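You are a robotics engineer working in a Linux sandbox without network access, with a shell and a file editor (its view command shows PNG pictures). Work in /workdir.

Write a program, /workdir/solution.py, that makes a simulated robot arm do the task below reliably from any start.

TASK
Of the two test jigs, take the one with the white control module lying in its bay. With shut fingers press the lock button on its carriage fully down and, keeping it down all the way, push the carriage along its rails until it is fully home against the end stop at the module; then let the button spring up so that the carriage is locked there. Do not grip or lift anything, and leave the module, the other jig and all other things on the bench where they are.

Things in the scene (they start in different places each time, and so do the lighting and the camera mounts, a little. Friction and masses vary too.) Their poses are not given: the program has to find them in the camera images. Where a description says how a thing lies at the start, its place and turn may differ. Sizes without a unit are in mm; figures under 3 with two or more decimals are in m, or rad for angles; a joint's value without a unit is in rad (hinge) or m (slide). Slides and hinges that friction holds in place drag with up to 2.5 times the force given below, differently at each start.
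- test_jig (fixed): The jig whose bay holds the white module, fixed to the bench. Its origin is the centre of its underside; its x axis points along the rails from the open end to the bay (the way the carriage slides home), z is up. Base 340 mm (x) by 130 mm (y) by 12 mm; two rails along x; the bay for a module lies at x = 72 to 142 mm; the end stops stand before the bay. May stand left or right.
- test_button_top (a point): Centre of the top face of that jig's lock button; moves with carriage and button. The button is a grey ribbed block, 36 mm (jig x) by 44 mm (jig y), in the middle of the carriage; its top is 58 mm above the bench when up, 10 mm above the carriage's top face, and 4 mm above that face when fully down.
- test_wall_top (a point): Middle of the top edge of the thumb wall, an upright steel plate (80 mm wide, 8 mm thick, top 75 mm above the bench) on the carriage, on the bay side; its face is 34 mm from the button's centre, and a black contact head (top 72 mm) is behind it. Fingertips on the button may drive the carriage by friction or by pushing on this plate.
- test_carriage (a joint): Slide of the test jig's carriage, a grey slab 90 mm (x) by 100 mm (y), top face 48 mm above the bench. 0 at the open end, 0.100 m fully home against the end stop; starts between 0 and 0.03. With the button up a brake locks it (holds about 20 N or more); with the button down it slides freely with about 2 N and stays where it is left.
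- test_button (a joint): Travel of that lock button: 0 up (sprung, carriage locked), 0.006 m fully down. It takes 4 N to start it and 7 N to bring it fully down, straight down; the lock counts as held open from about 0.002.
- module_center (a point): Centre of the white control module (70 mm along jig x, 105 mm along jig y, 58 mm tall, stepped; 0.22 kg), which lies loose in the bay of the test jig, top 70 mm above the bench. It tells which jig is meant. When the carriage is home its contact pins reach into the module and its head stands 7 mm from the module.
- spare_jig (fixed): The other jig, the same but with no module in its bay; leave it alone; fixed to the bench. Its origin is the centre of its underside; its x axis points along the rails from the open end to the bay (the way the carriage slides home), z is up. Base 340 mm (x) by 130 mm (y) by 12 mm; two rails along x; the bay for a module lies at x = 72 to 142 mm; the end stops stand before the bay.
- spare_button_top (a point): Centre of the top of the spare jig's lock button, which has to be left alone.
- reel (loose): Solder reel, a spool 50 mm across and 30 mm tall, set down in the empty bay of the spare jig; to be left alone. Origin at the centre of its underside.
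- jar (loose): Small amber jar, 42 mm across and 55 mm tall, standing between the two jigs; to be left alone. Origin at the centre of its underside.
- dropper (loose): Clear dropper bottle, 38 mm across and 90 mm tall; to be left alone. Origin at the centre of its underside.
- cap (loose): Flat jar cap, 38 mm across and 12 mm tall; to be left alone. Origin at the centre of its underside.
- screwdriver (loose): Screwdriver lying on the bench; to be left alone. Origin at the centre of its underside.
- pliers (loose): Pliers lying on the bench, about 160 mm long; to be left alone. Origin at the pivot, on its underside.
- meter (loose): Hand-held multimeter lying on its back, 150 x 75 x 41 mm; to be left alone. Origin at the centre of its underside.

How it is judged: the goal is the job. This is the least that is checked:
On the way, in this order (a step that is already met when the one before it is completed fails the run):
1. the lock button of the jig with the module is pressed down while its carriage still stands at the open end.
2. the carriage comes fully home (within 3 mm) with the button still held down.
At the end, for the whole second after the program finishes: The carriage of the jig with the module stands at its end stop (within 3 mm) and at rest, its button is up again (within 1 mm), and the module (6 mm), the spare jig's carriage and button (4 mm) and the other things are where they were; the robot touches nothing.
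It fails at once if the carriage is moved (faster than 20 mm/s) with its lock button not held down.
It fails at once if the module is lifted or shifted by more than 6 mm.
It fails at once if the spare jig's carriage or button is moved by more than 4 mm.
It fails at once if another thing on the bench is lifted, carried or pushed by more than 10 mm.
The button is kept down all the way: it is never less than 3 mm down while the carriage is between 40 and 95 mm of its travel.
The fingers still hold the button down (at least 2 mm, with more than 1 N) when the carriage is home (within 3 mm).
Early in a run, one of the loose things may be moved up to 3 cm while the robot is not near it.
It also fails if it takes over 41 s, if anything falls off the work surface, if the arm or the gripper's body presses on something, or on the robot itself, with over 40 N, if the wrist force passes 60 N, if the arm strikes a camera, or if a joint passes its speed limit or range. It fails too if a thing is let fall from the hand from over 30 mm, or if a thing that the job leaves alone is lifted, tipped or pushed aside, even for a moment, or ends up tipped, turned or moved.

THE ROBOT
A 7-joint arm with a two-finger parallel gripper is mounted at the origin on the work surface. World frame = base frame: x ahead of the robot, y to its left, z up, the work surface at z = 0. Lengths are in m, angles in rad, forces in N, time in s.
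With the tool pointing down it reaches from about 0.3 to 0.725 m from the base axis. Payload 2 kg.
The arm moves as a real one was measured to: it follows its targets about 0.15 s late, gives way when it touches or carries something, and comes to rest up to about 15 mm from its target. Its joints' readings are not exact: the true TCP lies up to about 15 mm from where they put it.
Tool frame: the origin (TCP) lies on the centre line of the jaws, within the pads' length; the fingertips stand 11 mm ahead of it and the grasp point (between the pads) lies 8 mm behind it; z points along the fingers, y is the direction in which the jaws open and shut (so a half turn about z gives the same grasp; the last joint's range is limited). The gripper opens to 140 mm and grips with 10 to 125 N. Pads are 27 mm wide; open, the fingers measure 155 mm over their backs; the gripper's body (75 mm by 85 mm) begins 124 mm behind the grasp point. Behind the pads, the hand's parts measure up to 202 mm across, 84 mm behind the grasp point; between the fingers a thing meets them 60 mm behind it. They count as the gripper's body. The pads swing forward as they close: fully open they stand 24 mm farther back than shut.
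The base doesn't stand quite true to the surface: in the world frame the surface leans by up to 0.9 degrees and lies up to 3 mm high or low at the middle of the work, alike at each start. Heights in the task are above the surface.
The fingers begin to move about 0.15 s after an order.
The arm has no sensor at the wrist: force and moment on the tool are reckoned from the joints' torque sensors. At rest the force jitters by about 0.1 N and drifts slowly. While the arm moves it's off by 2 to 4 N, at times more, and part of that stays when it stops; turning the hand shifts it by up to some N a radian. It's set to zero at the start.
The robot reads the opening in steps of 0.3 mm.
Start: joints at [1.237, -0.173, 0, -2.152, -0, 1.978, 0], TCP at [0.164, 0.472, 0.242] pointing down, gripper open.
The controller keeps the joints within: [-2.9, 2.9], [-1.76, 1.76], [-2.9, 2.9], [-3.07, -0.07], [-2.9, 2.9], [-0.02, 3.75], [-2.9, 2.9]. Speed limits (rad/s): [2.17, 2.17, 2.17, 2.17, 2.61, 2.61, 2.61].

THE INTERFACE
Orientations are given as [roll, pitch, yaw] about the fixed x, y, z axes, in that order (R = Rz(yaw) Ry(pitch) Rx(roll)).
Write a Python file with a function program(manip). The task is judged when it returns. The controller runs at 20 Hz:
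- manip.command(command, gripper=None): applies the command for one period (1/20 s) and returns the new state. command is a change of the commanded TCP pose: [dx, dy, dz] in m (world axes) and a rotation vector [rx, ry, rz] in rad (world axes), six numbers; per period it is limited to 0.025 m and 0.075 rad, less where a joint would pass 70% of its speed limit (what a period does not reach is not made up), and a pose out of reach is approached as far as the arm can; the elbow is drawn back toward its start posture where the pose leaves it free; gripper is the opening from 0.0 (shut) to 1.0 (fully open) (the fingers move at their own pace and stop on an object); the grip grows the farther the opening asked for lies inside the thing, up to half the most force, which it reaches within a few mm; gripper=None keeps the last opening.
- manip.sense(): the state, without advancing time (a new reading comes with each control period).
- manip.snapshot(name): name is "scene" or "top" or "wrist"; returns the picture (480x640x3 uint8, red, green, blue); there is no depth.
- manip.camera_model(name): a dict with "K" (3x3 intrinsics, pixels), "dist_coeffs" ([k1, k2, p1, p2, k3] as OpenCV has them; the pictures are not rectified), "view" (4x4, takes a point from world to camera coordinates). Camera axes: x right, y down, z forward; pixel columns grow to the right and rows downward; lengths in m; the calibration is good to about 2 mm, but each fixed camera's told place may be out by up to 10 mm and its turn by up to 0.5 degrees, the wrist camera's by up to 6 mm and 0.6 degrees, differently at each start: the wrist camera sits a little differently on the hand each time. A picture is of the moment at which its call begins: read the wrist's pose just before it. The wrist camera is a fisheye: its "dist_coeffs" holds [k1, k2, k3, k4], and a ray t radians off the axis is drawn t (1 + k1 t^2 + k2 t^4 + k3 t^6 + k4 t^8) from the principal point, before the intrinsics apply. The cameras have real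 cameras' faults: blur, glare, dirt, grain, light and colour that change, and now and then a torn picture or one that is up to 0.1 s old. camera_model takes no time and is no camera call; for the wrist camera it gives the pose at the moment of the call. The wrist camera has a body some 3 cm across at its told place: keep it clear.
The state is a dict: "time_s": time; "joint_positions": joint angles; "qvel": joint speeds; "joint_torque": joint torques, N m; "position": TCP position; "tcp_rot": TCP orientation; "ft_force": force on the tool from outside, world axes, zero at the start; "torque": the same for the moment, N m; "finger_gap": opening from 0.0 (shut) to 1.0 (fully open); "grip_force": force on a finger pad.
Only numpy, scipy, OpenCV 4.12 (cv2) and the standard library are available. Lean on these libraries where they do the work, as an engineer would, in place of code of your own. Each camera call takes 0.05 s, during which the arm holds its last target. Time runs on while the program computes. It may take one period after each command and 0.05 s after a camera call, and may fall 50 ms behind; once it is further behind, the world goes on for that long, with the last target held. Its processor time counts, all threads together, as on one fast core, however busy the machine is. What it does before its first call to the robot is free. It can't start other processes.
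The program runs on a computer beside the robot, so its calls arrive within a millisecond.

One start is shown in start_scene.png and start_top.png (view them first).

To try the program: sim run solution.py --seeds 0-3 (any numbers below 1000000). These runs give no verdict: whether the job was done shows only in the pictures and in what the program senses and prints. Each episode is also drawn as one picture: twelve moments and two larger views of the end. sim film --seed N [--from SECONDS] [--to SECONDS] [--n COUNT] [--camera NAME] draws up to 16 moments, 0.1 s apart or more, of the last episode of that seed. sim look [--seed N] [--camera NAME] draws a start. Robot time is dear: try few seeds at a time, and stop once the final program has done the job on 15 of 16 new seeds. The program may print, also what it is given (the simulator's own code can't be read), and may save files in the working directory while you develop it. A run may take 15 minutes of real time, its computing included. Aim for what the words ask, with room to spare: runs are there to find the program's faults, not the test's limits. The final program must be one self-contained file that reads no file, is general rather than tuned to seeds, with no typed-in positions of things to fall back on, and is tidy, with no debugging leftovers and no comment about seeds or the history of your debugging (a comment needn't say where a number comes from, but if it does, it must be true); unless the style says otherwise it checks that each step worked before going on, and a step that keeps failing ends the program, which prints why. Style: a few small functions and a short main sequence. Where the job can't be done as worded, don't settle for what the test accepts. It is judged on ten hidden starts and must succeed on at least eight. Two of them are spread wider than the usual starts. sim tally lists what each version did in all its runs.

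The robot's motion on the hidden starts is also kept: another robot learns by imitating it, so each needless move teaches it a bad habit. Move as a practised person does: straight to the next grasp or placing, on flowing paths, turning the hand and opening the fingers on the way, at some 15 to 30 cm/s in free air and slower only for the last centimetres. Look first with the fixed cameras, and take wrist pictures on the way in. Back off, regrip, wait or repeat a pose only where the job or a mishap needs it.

View /workdir/start_scene.png

View /workdir/start_top.png

```bash
cd /workdir; ls -la; sim --help; sim run --help; sim look --help; sim film --help; nproc; python3 -c "import cv2,scipy;print(cv2.__version__,scipy.__version__)"
```

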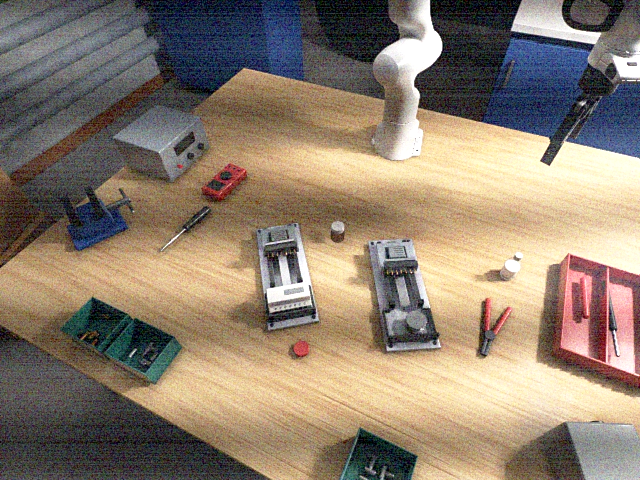

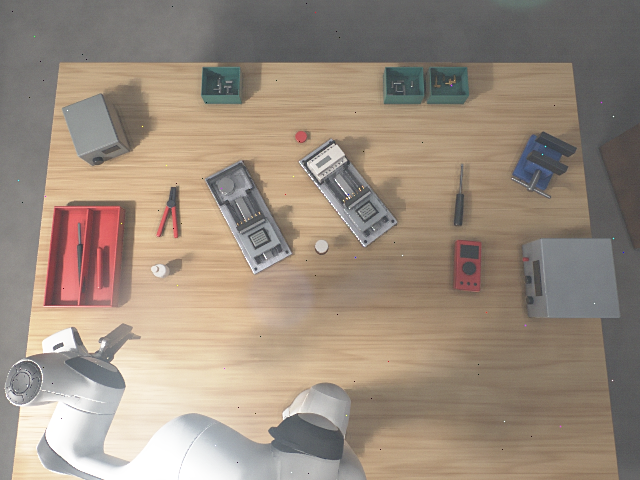

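```text
total 1116
drwxr-xr-x  3 agent agent   4096 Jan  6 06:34 .
drwxr-xr-x 23 root  root    4096 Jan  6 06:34 ..
drwxr-xr-x  2 agent agent   4096 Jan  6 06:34 pics
-rw-r--r--  1 agent agent 682580 Jan  1  1970 start_scene.png
-rw-r--r--  1 agent agent 443621 Jan  1  1970 start_top.png
usage: sim [-h] {run,look,film,tally} ...

positional arguments:
  {run,look,film,tally}

options:
  -h, --help            show this help message and exit
usage: sim run [-h] [--seeds SEEDS] [--film] program

positional arguments:
  program

options:
  -h, --help     show this help message and exit
  --seeds SEEDS
  --film
usage: sim look [-h] [--seed SEED] [--camera CAMERA]

options:
  -h, --help       show this help message and exit
  --seed SEED
  --camera CAMERA
usage: sim film [-h] [--seed SEED] [--from START] [--to STOP] [--n N]
                [--camera CAMERA]

options:
  -h, --help       show this help message and exit
  --seed SEED
  --from START
  --to STOP
  --n N
  --camera CAMERA
4
4.12.0 1.16.1
```

```bash
cd /workdir; for s in 1 2 3; do sim look --seed $s --camera top; done; sim look --seed 1 --camera wrist; sim look --seed 1; ls pics; sim tally
cat > grab.py <<'E'
import numpy as np, cv2, pickle, time, os
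def program(manip):
    d={}
    d['s']=manip.sense()
    for n in ['top','scene','wrist']:
        d[n+'_m']=manip.camera_model(n)
        d[n]=[manip.snapshot(n) for _ in range(3)]
    os.makedirs('data',exist_ok=True)
    k=len(os.listdir('data'))
    pickle.dump(d,open(f'data/g{k}.pkl','wb'))
    if k==0:
        np.set_printoptions(precision=4,suppress=True)
        print(d['s'])
        for n in ['top','scene','wrist']: print(n,d[n+'_m'],np.linalg.inv(d[n+'_m']['view']))
E
sim run grab.py --seeds 0
```

```text
picture: /workdir/pics/look_1.png
picture: /workdir/pics/look_2.png
picture: /workdir/pics/look_3.png
picture: /workdir/pics/look_4.png
picture: /workdir/pics/look_5.png
look_1.png
look_2.png
look_3.png
look_4.png
look_5.png
no runs yet
seed 0: ran (1.75 s)
  peaks (forces smoothed over 0.04 s; joint_speed as a share of its limit): {'wrist_N': 0.04, 'joint_speed': 0.0}
  printed:
    {'time_s': 0.0, 'joint_positions': array([ 1.237 , -0.17  ,  0.    , -2.1511, -0.    ,  1.9784,  0.    ]), 'qvel': array([-0.0017, -0.0008, -0.0013, -0.0002,  0.0008,  0.0027,  0.0005]), 'joint_torque': array([  0.168 , -26.6272,   0.0572,  24.1744,   0.651 ,   2.5655,
            -0.1023]), 'position': array([0.1638, 0.4724, 0.2408]), 'tcp_rot': array([3.1416, 0.0026, 1.237 ]), 'ft_force': array([0., 0., 0.]), 'torque': array([-0.004 , -0.0026, -0.006 ]), 'grip_force': 0.0, 'finger_gap': 0.9996857142857142}
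    top {'K': array([[489.59,   0.  , 316.41],
           [  0.  , 489.59, 217.19],
           [  0.  ,   0.  ,   1.  ]]), 'dist_coeffs': array([0., 0., 0., 0., 0.]), 'view': array([[-0.0249, -0.9997, -0.0076, -0.0084],
           [-0.9772,  0.026 , -0.2106,  0.5697],
           [ 0.2107,  0.0021, -0.9775,  1.3932],
           [ 0.    ,  0.    ,  0.    ,  1.    ]])} [[-0.0249 -0.9772  0.2107  0.2629]
     [-0.9997  0.026   0.0021 -0.0262]
     [-0.0076 -0.2106 -0.9775  1.4818]
     [ 0.      0.      0.      1.    ]]
    scene {'K': array([[381.9,   0. , 325.7],
           [  0. , 381.9, 241.8],
           [  0. ,   0. ,   1. ]]), 'dist_coeffs': array([0., 0., 0., 0., 0.]), 'view': array([[-0.4457,  0.8951,  0.0104,  0.2494],
           [ 0.7135,  0.3621, -0.5999, -0.3489],
           [-0.5407, -0.2599, -0.8   ,  1.3984],
           [ 0.    ,  0.    ,  0.    ,  1.    ]])} [[-0.4457  0.7135 -0.5407  1.1162]
     [ 0.8951  0.3621 -0.2599  0.2666]
     [ 0.0104 -0.5999 -0.8     0.9069]
     [ 0.      0.      0.      1.    ]]
    wrist {'K': array([[246.688,   0.   , 319.104],
           [  0.   , 246.68 , 249.38 ],
           [  0.   ,   0.   ,   1.   ]]), 'dist_coeffs': array([-0.0226,  0.0027, -0.0017, -0.    ]), 'view': array([[-0.9448,  0.3278,  0.0004,  0.0132],
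           [ 0.3198,  0.9215,  0.2204, -0.5165],
           [ 0.0719,  0.2083, -0.9754,  0.3492],
           [ 0.    ,  0.    ,  0.    ,  1.    ]])} [[-0.9448  0.3198  0.0719  0.1526]
     [ 0.3278  0.9215  0.2083  0.3989]
     [ 0.0004  0.2204 -0.9754  0.4544]
     [ 0.      0.      0.      1.    ]]
1 run
```

```bash
cd /workdir; python3 -c "
import cv2,numpy as np
a=[cv2.imread(f'pics/look_{i}.png') for i in range(1,6)]
print([x.shape for x in a])
cv2.imwrite('m.png',np.vstack([np.hstack(a[:2]),np.hstack(a[2:4])]))
t=cv2.imread('start_top.png')[120:290,180:420]
cv2.imwrite('z.png',cv2.resize(t,None,fx=5,fy=5,interpolation=cv2.INTER_CUBIC))
"
```

View /workdir/m.png

View /workdir/z.png

```text
[(480, 640, 3), (480, 640, 3), (480, 640, 3), (480, 640, 3), (480, 640, 3)]
```

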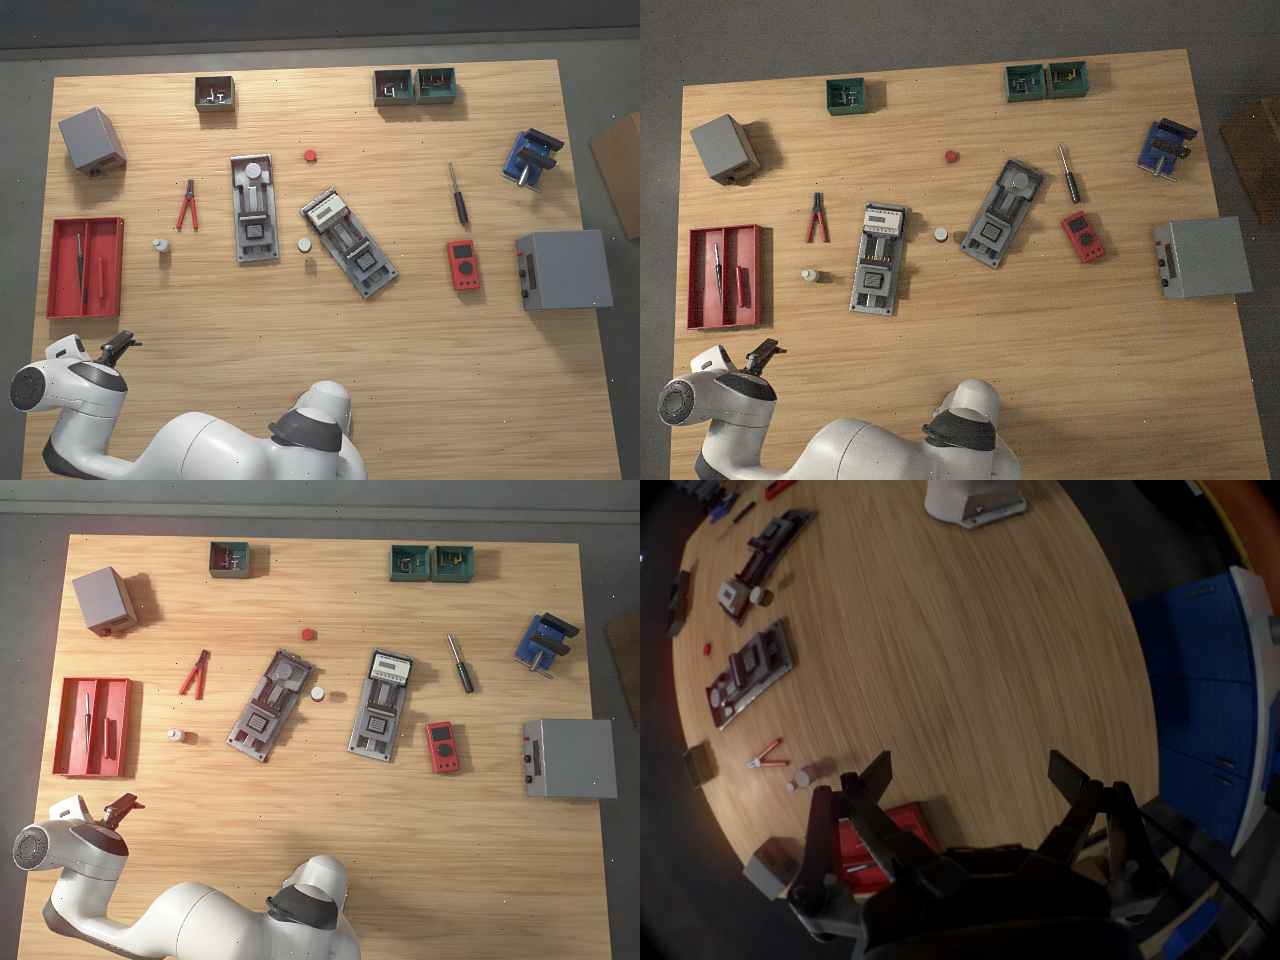

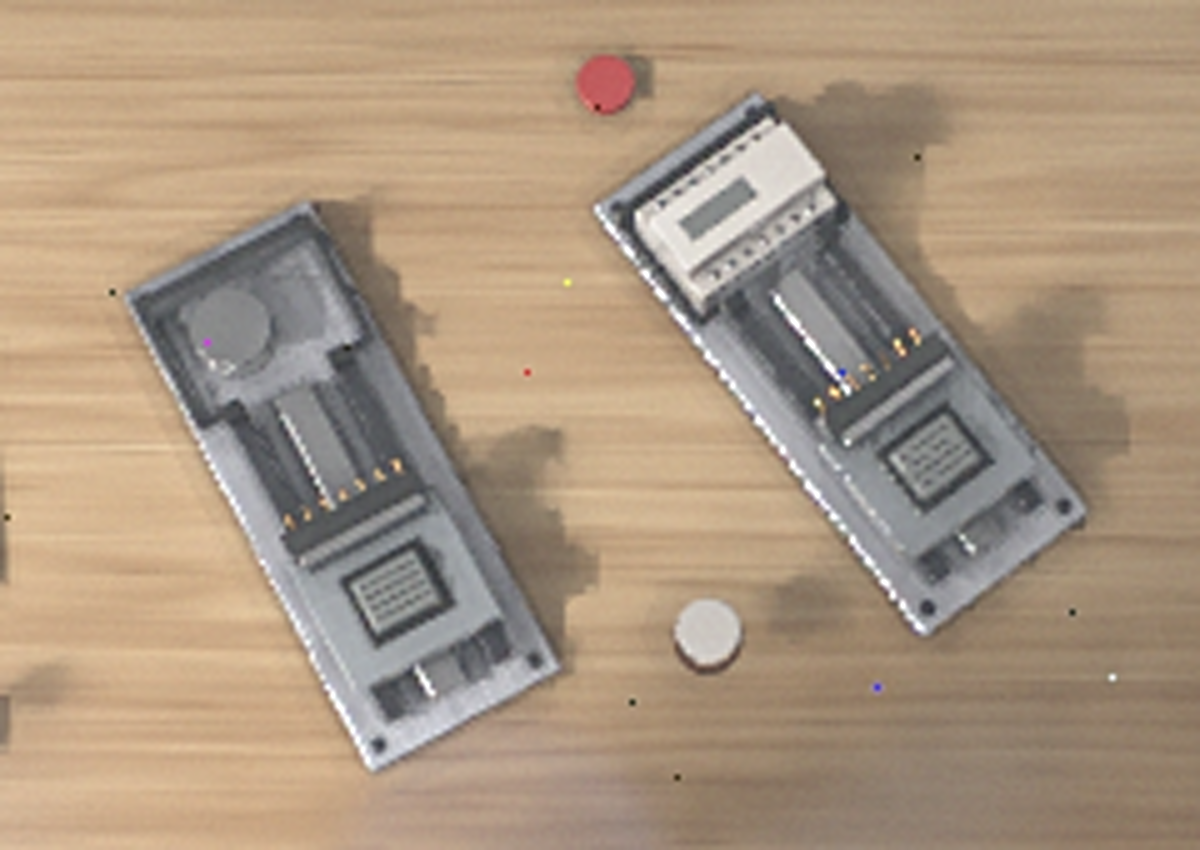

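```bash
cd /workdir; sed -i 's/range(3)/range(2)/' grab.py; sim run grab.py --seeds 1-11 | grep seed; ls data
cat > v.py <<'E'
import pickle,glob,cv2,numpy as np
def rect(img,m,z,res=0.002,x=(0.25,0.9),y=(-0.45,0.45)):
    P=m['K']@m['view'][:3]
    H=np.c_[P[:,0],P[:,1],P[:,2]*z+P[:,3]]@np.array([[res,0,x[0]],[0,-res,y[1]],[0,0,1]])
    return cv2.warpPerspective(img,H,(int((x[1]-x[0])/res),int((y[1]-y[0])/res)),flags=cv2.INTER_LINEAR|cv2.WARP_INVERSE_MAP)
o=[]
for f in sorted(glob.glob('data/g*.pkl')):
    d=pickle.load(open(f,'rb')); o.append(rect(d['top'][0],d['top_m'],0.03)[...,::-1])
while len(o)%6: o.append(o[0]*0)
cv2.imwrite('m.png',np.vstack([np.hstack(o[i:i+6]) for i in range(0,len(o),6)]))
E
python3 v.py
```

View /workdir/m.png

```text
seed 1: ran (1.6 s)
seed 2: ran (1.6 s)
seed 3: ran (1.6 s)
seed 4: ran (1.6 s)
seed 5: ran (1.6 s)
seed 6: ran (1.6 s)
seed 7: ran (1.6 s)
seed 8: ran (1.6 s)
seed 9: ran (1.6 s)
seed 10: ran (1.6 s)
seed 11: ran (1.6 s)
g0.pkl
g1.pkl
g10.pkl
g11.pkl
g2.pkl
g3.pkl
g4.pkl
g5.pkl
g6.pkl
g7.pkl
g8.pkl
g9.pkl
```

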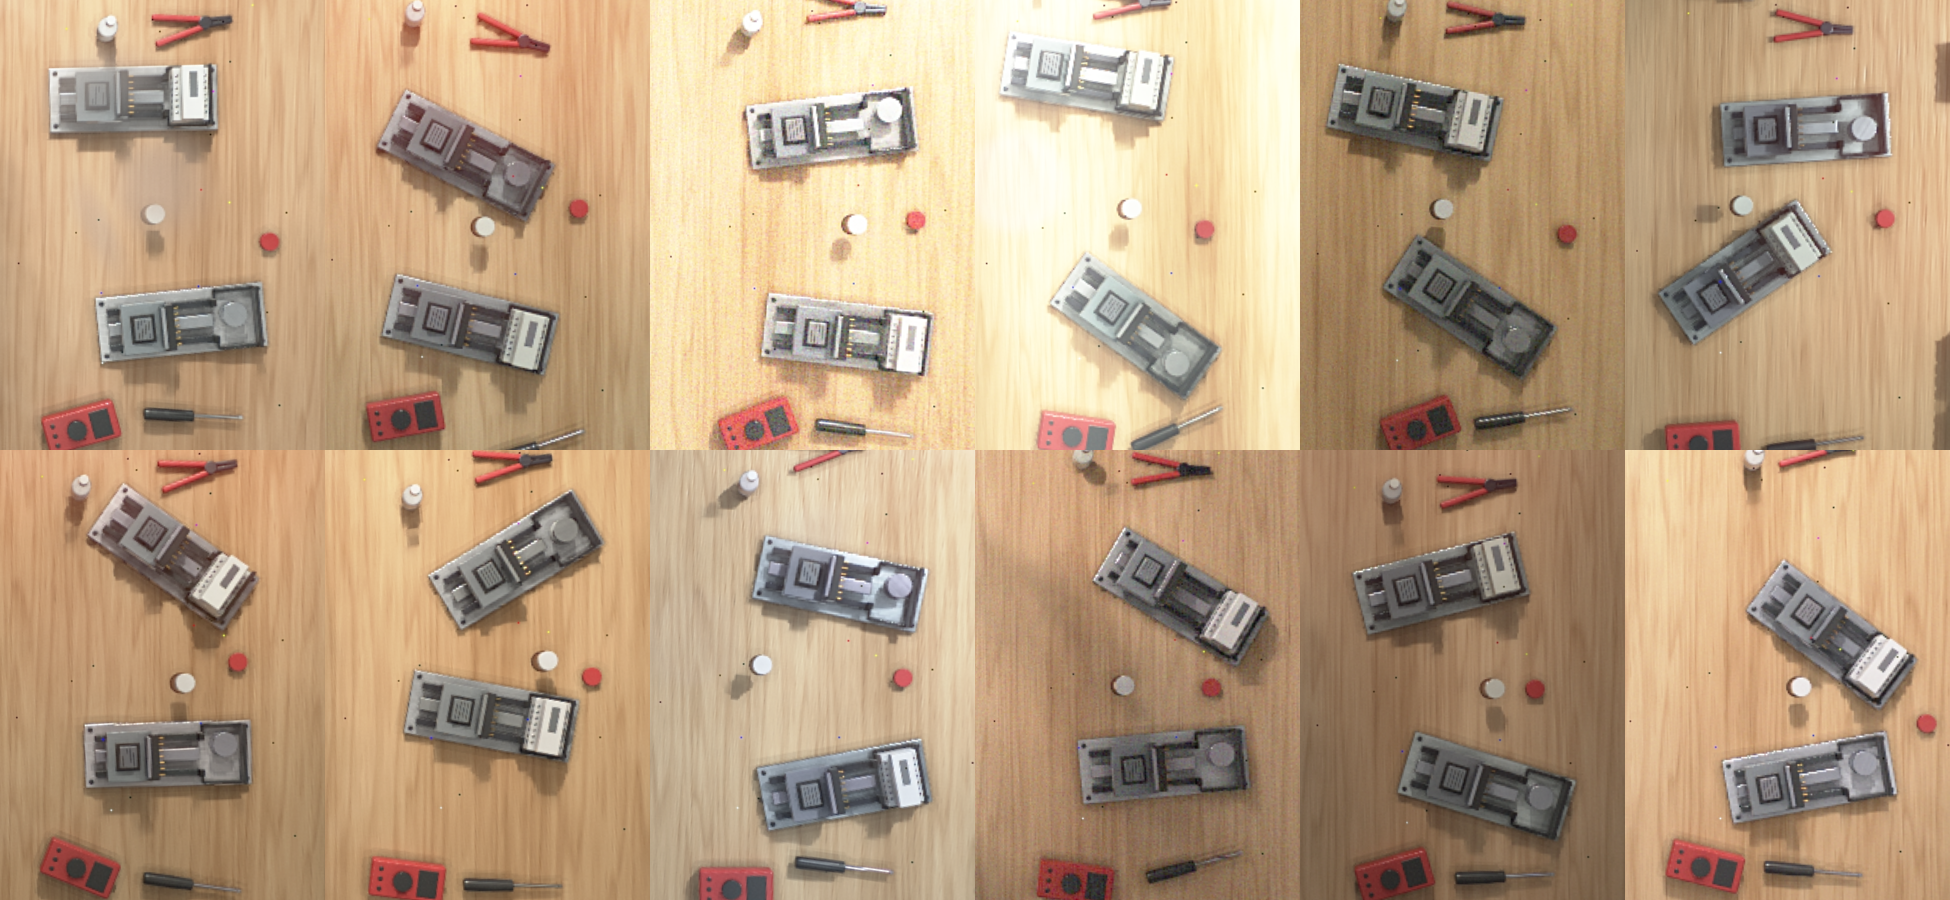

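```bash
cd /workdir; cat > hover.py <<'E'
import numpy as np, cv2, pickle
from scipy.spatial.transform import Rotation as Ro
def program(m):
    s=m.sense(); p=s['position'].copy(); R=Ro.from_euler('xyz',s['tcp_rot'])
    log=[];pics=[]
    def go(q,yaw,T,hold):
        nonlocal p,R
        d=np.array(q)-p; R1=Ro.from_euler('xyz',[np.pi,0,yaw]); w=(R1*R.inv()).as_rotvec()
        n=int(T*20); u=np.linspace(0,1,n+1); u=u**3*(10-15*u+6*u*u)
        for k in list(np.diff(u))+[0]*hold:
            s=m.command(np.r_[d*k,w*k],0.0); p=p+d*k; log.append((p.copy(),s))
        R=R1
        pics.append((m.sense(),m.camera_model('wrist'),m.snapshot('wrist')))
        print(np.round(s['position']-p,4),np.round(s['tcp_rot'],3),np.round(s['ft_force'],1),s['finger_gap'])
    go([0.44,0.25,0.2],0.02,2.2,8)
    go([0.44,0.25,0.15],0.02,.6,8)
    go([0.44,0.25,0.11],0.02,.6,8)
    go([0.52,0.25,0.13],0.02,.8,8)
    pickle.dump((log,pics),open('data/h0.pkl','wb'))
    cv2.imwrite('m.png',np.vstack([np.hstack([x[2] for x in pics[i:i+2]]) for i in (0,2)])[...,::-1])
E
sim run hover.py --seeds 0
```

View /workdir/m.png

```text
seed 0: ran (7.3 s)
  peaks (forces smoothed over 0.04 s; joint_speed as a share of its limit): {'wrist_N': 1.67, 'joint_speed': 0.26}
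  printed:
    [-0.0049 -0.004  -0.0005] [3.133 0.006 0.047] [ 2.4 -2.4 -2.4] 0.0
    [-0.0012 -0.005  -0.0028] [3.118 0.01  0.04 ] [ 1.6 -3.3 -0.3] 0.0
    [-0.0018 -0.005  -0.0026] [3.118 0.008 0.035] [ 2.5 -4.1 -1.6] 0.0
    [ 0.0048 -0.0015 -0.0025] [ 3.133 -0.03   0.014] [ 3.6 -4.2 -1.1] 0.0
seed 0 drawn, picture: /workdir/pics/film_13_0.png
1 run
```

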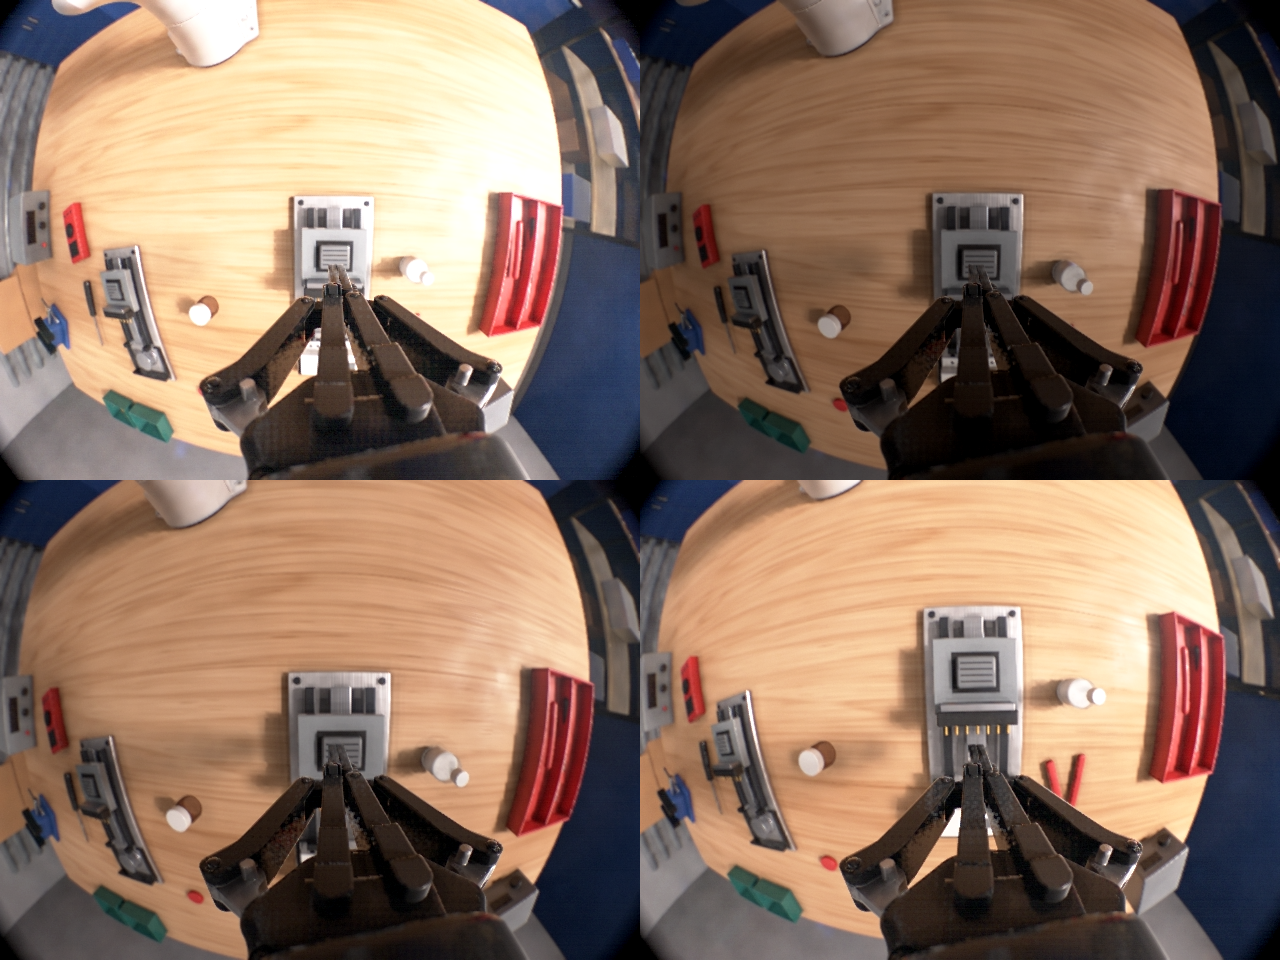

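```bash
cd /workdir; cat > v2.py <<'E'
import pickle,cv2,numpy as np
from scipy.spatial.transform import Rotation as Ro
log,pics=pickle.load(open('data/h0.pkl','rb'))
def proj(m,P):
    c=P@m['view'][:3,:3].T+m['view'][:3,3]
    return cv2.fisheye.distortPoints((c[:,:2]/c[:,2:])[None],m['K'],m['dist_coeffs'])[0]
def rect(img,m,z,x0=0.33,x1=0.56,y0=0.17,y1=0.33,r=0.00025):
    X,Y=np.meshgrid(np.arange(x0,x1,r),np.arange(y1,y0,-r))
    uv=proj(m,np.c_[X.ravel(),Y.ravel(),np.full(X.size,z)]).astype('f4').reshape(*X.shape,2)
    o=cv2.remap(img,uv,None,cv2.INTER_CUBIC)[...,::-1].copy()
    for x in np.arange(x0,x1,.01): cv2.line(o,(int((x-x0)/r),0),(int((x-x0)/r),10),(0,0,255)); cv2.putText(o,'%d'%round(x*100),(int((x-x0)/r)-8,22),0,.4,(0,0,255))
    return o
s,m,img=pics[3]
R=Ro.from_euler('xyz',s['tcp_rot']).as_matrix(); T=np.linalg.inv(m['view'])
print(R.T@(T[:3,3]-s['position']),R.T@T[:3,:3])
tip=np.array([[a,b,0.011] for a in(-.0135,.0135) for b in (-.007,0,.007)])@R.T+s['position']
uv=proj(m,tip);print(uv)
z=cv2.resize(img[230:330,290:390,::-1],None,fx=6.4,fy=6.4,interpolation=cv2.INTER_CUBIC)
for u in uv: cv2.circle(z,tuple(((u-[290,230]+.5)*6.4).astype(int)),3,(0,0,255),-1)
a=np.hstack([rect(img,m,.012),rect(img,m,.048)]);b=np.hstack([rect(img,m,.058),z]);b=np.pad(b,((0,0),(0,a.shape[1]-b.shape[1]),(0,0)))
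cv2.imwrite('m.png',np.vstack([a,b]))
for p,s in log[::3]: print(round(s['time_s'],2),p.round(4),(s['position']-p).round(4),s['ft_force'].round(1),round(s['finger_gap'],2))
E
python3 v2.py
```

View /workdir/m.png

```text
[-0.07370551  0.01345263 -0.21344662] [[ 1.64232161e-04  9.74835430e-01  2.22925679e-01]
 [-9.99999911e-01  2.46890264e-04 -3.42918011e-04]
 [-3.89326806e-04 -2.22925603e-01  9.74835383e-01]]
[[340.67833129 258.53935512]
 [333.28844209 258.55548321]
 [325.87110187 258.56576016]
 [339.99281173 285.22377485]
 [332.83787265 285.27776463]
 [325.65812673 285.31036541]]
0.05 [0.1638 0.4724 0.2408] [-0.  0.  0.] [ 0. -0.  0.] 1.0
0.2 [0.1656 0.4709 0.2405] [-0.0018  0.0015  0.0003] [-0.2  0.  -0.5] 0.93
0.35 [0.1724 0.4654 0.2395] [-0.0082  0.0068  0.0013] [-1.  -0.2  0. ] 0.66
0.5 [0.1862 0.4544 0.2375] [-0.0151  0.0142  0.002 ] [-1.5 -0.1 -1.1] 0.39
0.65 [0.2072 0.4374 0.2344] [-0.0204  0.0208  0.0013] [-0.4  1.1  0.4] 0.13
0.8 [0.2347 0.4153 0.2303] [-0.0262  0.0253  0.0016] [-0.7  2.1 -0.7] 0.0
0.95 [0.267  0.3893 0.2256] [-0.0308  0.0262  0.0033] [ 0.1 -0.2 -0.5] 0.0
1.1 [0.3019 0.3612 0.2204] [-0.0333  0.0257  0.0045] [ 0.8 -0.1 -1. ] 0.0
1.25 [0.3368 0.3331 0.2153] [-0.0333  0.0245  0.0045] [ 1.7 -1.8  0.1] 0.0
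1.4 [0.3691 0.3071 0.2105] [-0.0323  0.0212  0.0052] [ 2.5  1.  -2.3] 0.0
1.55 [0.3966 0.2849 0.2064] [-0.0299  0.0166  0.0061] [ 2.4 -2.  -0.6] 0.0
1.7 [0.4176 0.268  0.2033] [-0.0262  0.0111  0.0032] [ 1.9 -3.  -1.1] 0.0
1.85 [0.4314 0.257  0.2013] [-0.0199  0.0056  0.0014] [ 4.1 -3.6 -1.1] 0.0
2.0 [0.4382 0.2515 0.2003] [-0.0127  0.0007  0.0006] [ 4.1 -2.2 -2.2] 0.0
2.15 [0.44 0.25 0.2 ] [-0.0072 -0.0031 -0.0005] [ 3.1 -2.3 -3.1] 0.0
2.3 [0.44 0.25 0.2 ] [-0.0049 -0.0045 -0.0009] [ 1.9 -2.  -2.1] 0.0
2.45 [0.44 0.25 0.2 ] [-0.005  -0.0039 -0.0007] [ 2.  -2.2 -2.3] 0.0
2.6 [0.44 0.25 0.2 ] [-0.0049 -0.004  -0.0005] [ 2.4 -2.4 -2.4] 0.0
2.8 [0.44   0.25   0.1948] [-0.0045 -0.0046  0.0048] [ 2.6 -2.7 -2.4] 0.0
2.95 [0.44  0.25  0.175] [-0.0042 -0.005   0.0218] [ 3.6 -2.7  0.4] 0.0
3.1 [0.44   0.25   0.1552] [-0.0033 -0.0053  0.024 ] [ 4.8 -3.1 -0.3] 0.0
3.25 [0.44 0.25 0.15] [-0.0035 -0.006   0.0046] [ 3.6 -4.3 -0.8] 0.0
3.4 [0.44 0.25 0.15] [-0.002  -0.0055 -0.0037] [ 2.5 -3.7 -0.9] 0.0
3.55 [0.44 0.25 0.15] [-0.0012 -0.005  -0.003 ] [ 1.6 -3.2  0. ] 0.0
3.75 [0.44   0.25   0.1498] [-0.0012 -0.005  -0.0026] [ 1.6 -3.3 -0.6] 0.0
3.9 [0.44   0.25   0.1416] [-0.0012 -0.0049  0.0056] [ 1.6 -3.5 -0.5] 0.0
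4.05 [0.44   0.25   0.1239] [-0.0018 -0.0049  0.0202] [ 2.  -2.2  0.9] 0.0
4.2 [0.44   0.25   0.1114] [-0.0037 -0.0057  0.0161] [ 2.9 -2.6 -0.1] 0.0
4.35 [0.44 0.25 0.11] [-0.0036 -0.006   0.0008] [ 2.5 -4.4 -4.1] 0.0
4.5 [0.44 0.25 0.11] [-0.0023 -0.0053 -0.0027] [ 3.1 -4.  -1.5] 0.0
4.65 [0.44 0.25 0.11] [-0.0018 -0.0051 -0.0026] [ 2.6 -4.2 -1.6] 0.0
4.85 [0.4413 0.25   0.1103] [-0.0031 -0.005  -0.0029] [ 2.5 -4.3 -1.7] 0.0
5.0 [0.4544 0.25   0.1136] [-0.0152 -0.0052 -0.0057] [ 1.4 -4.  -2.8] 0.0
5.15 [0.48 0.25 0.12] [-0.0296 -0.0053 -0.0055] [ 0.1 -4.7 -1.3] 0.0
5.3 [0.5056 0.25   0.1264] [-0.0269 -0.0042 -0.0014] [ 3.7 -2.9 -1.2] 0.0
5.45 [0.5187 0.25   0.1297] [-0.0113 -0.0041  0.0006] [ 3.6 -4.9  0.5] 0.0
5.6 [0.52 0.25 0.13] [ 0.0033 -0.0034 -0.0005] [ 3.5 -3.7 -0.4] 0.0
5.75 [0.52 0.25 0.13] [ 0.0057 -0.0023 -0.0027] [ 3.8 -4.3 -0.9] 0.0
5.9 [0.52 0.25 0.13] [ 0.0049 -0.0016 -0.0026] [ 3.3 -4.1 -0.9] 0.0
```

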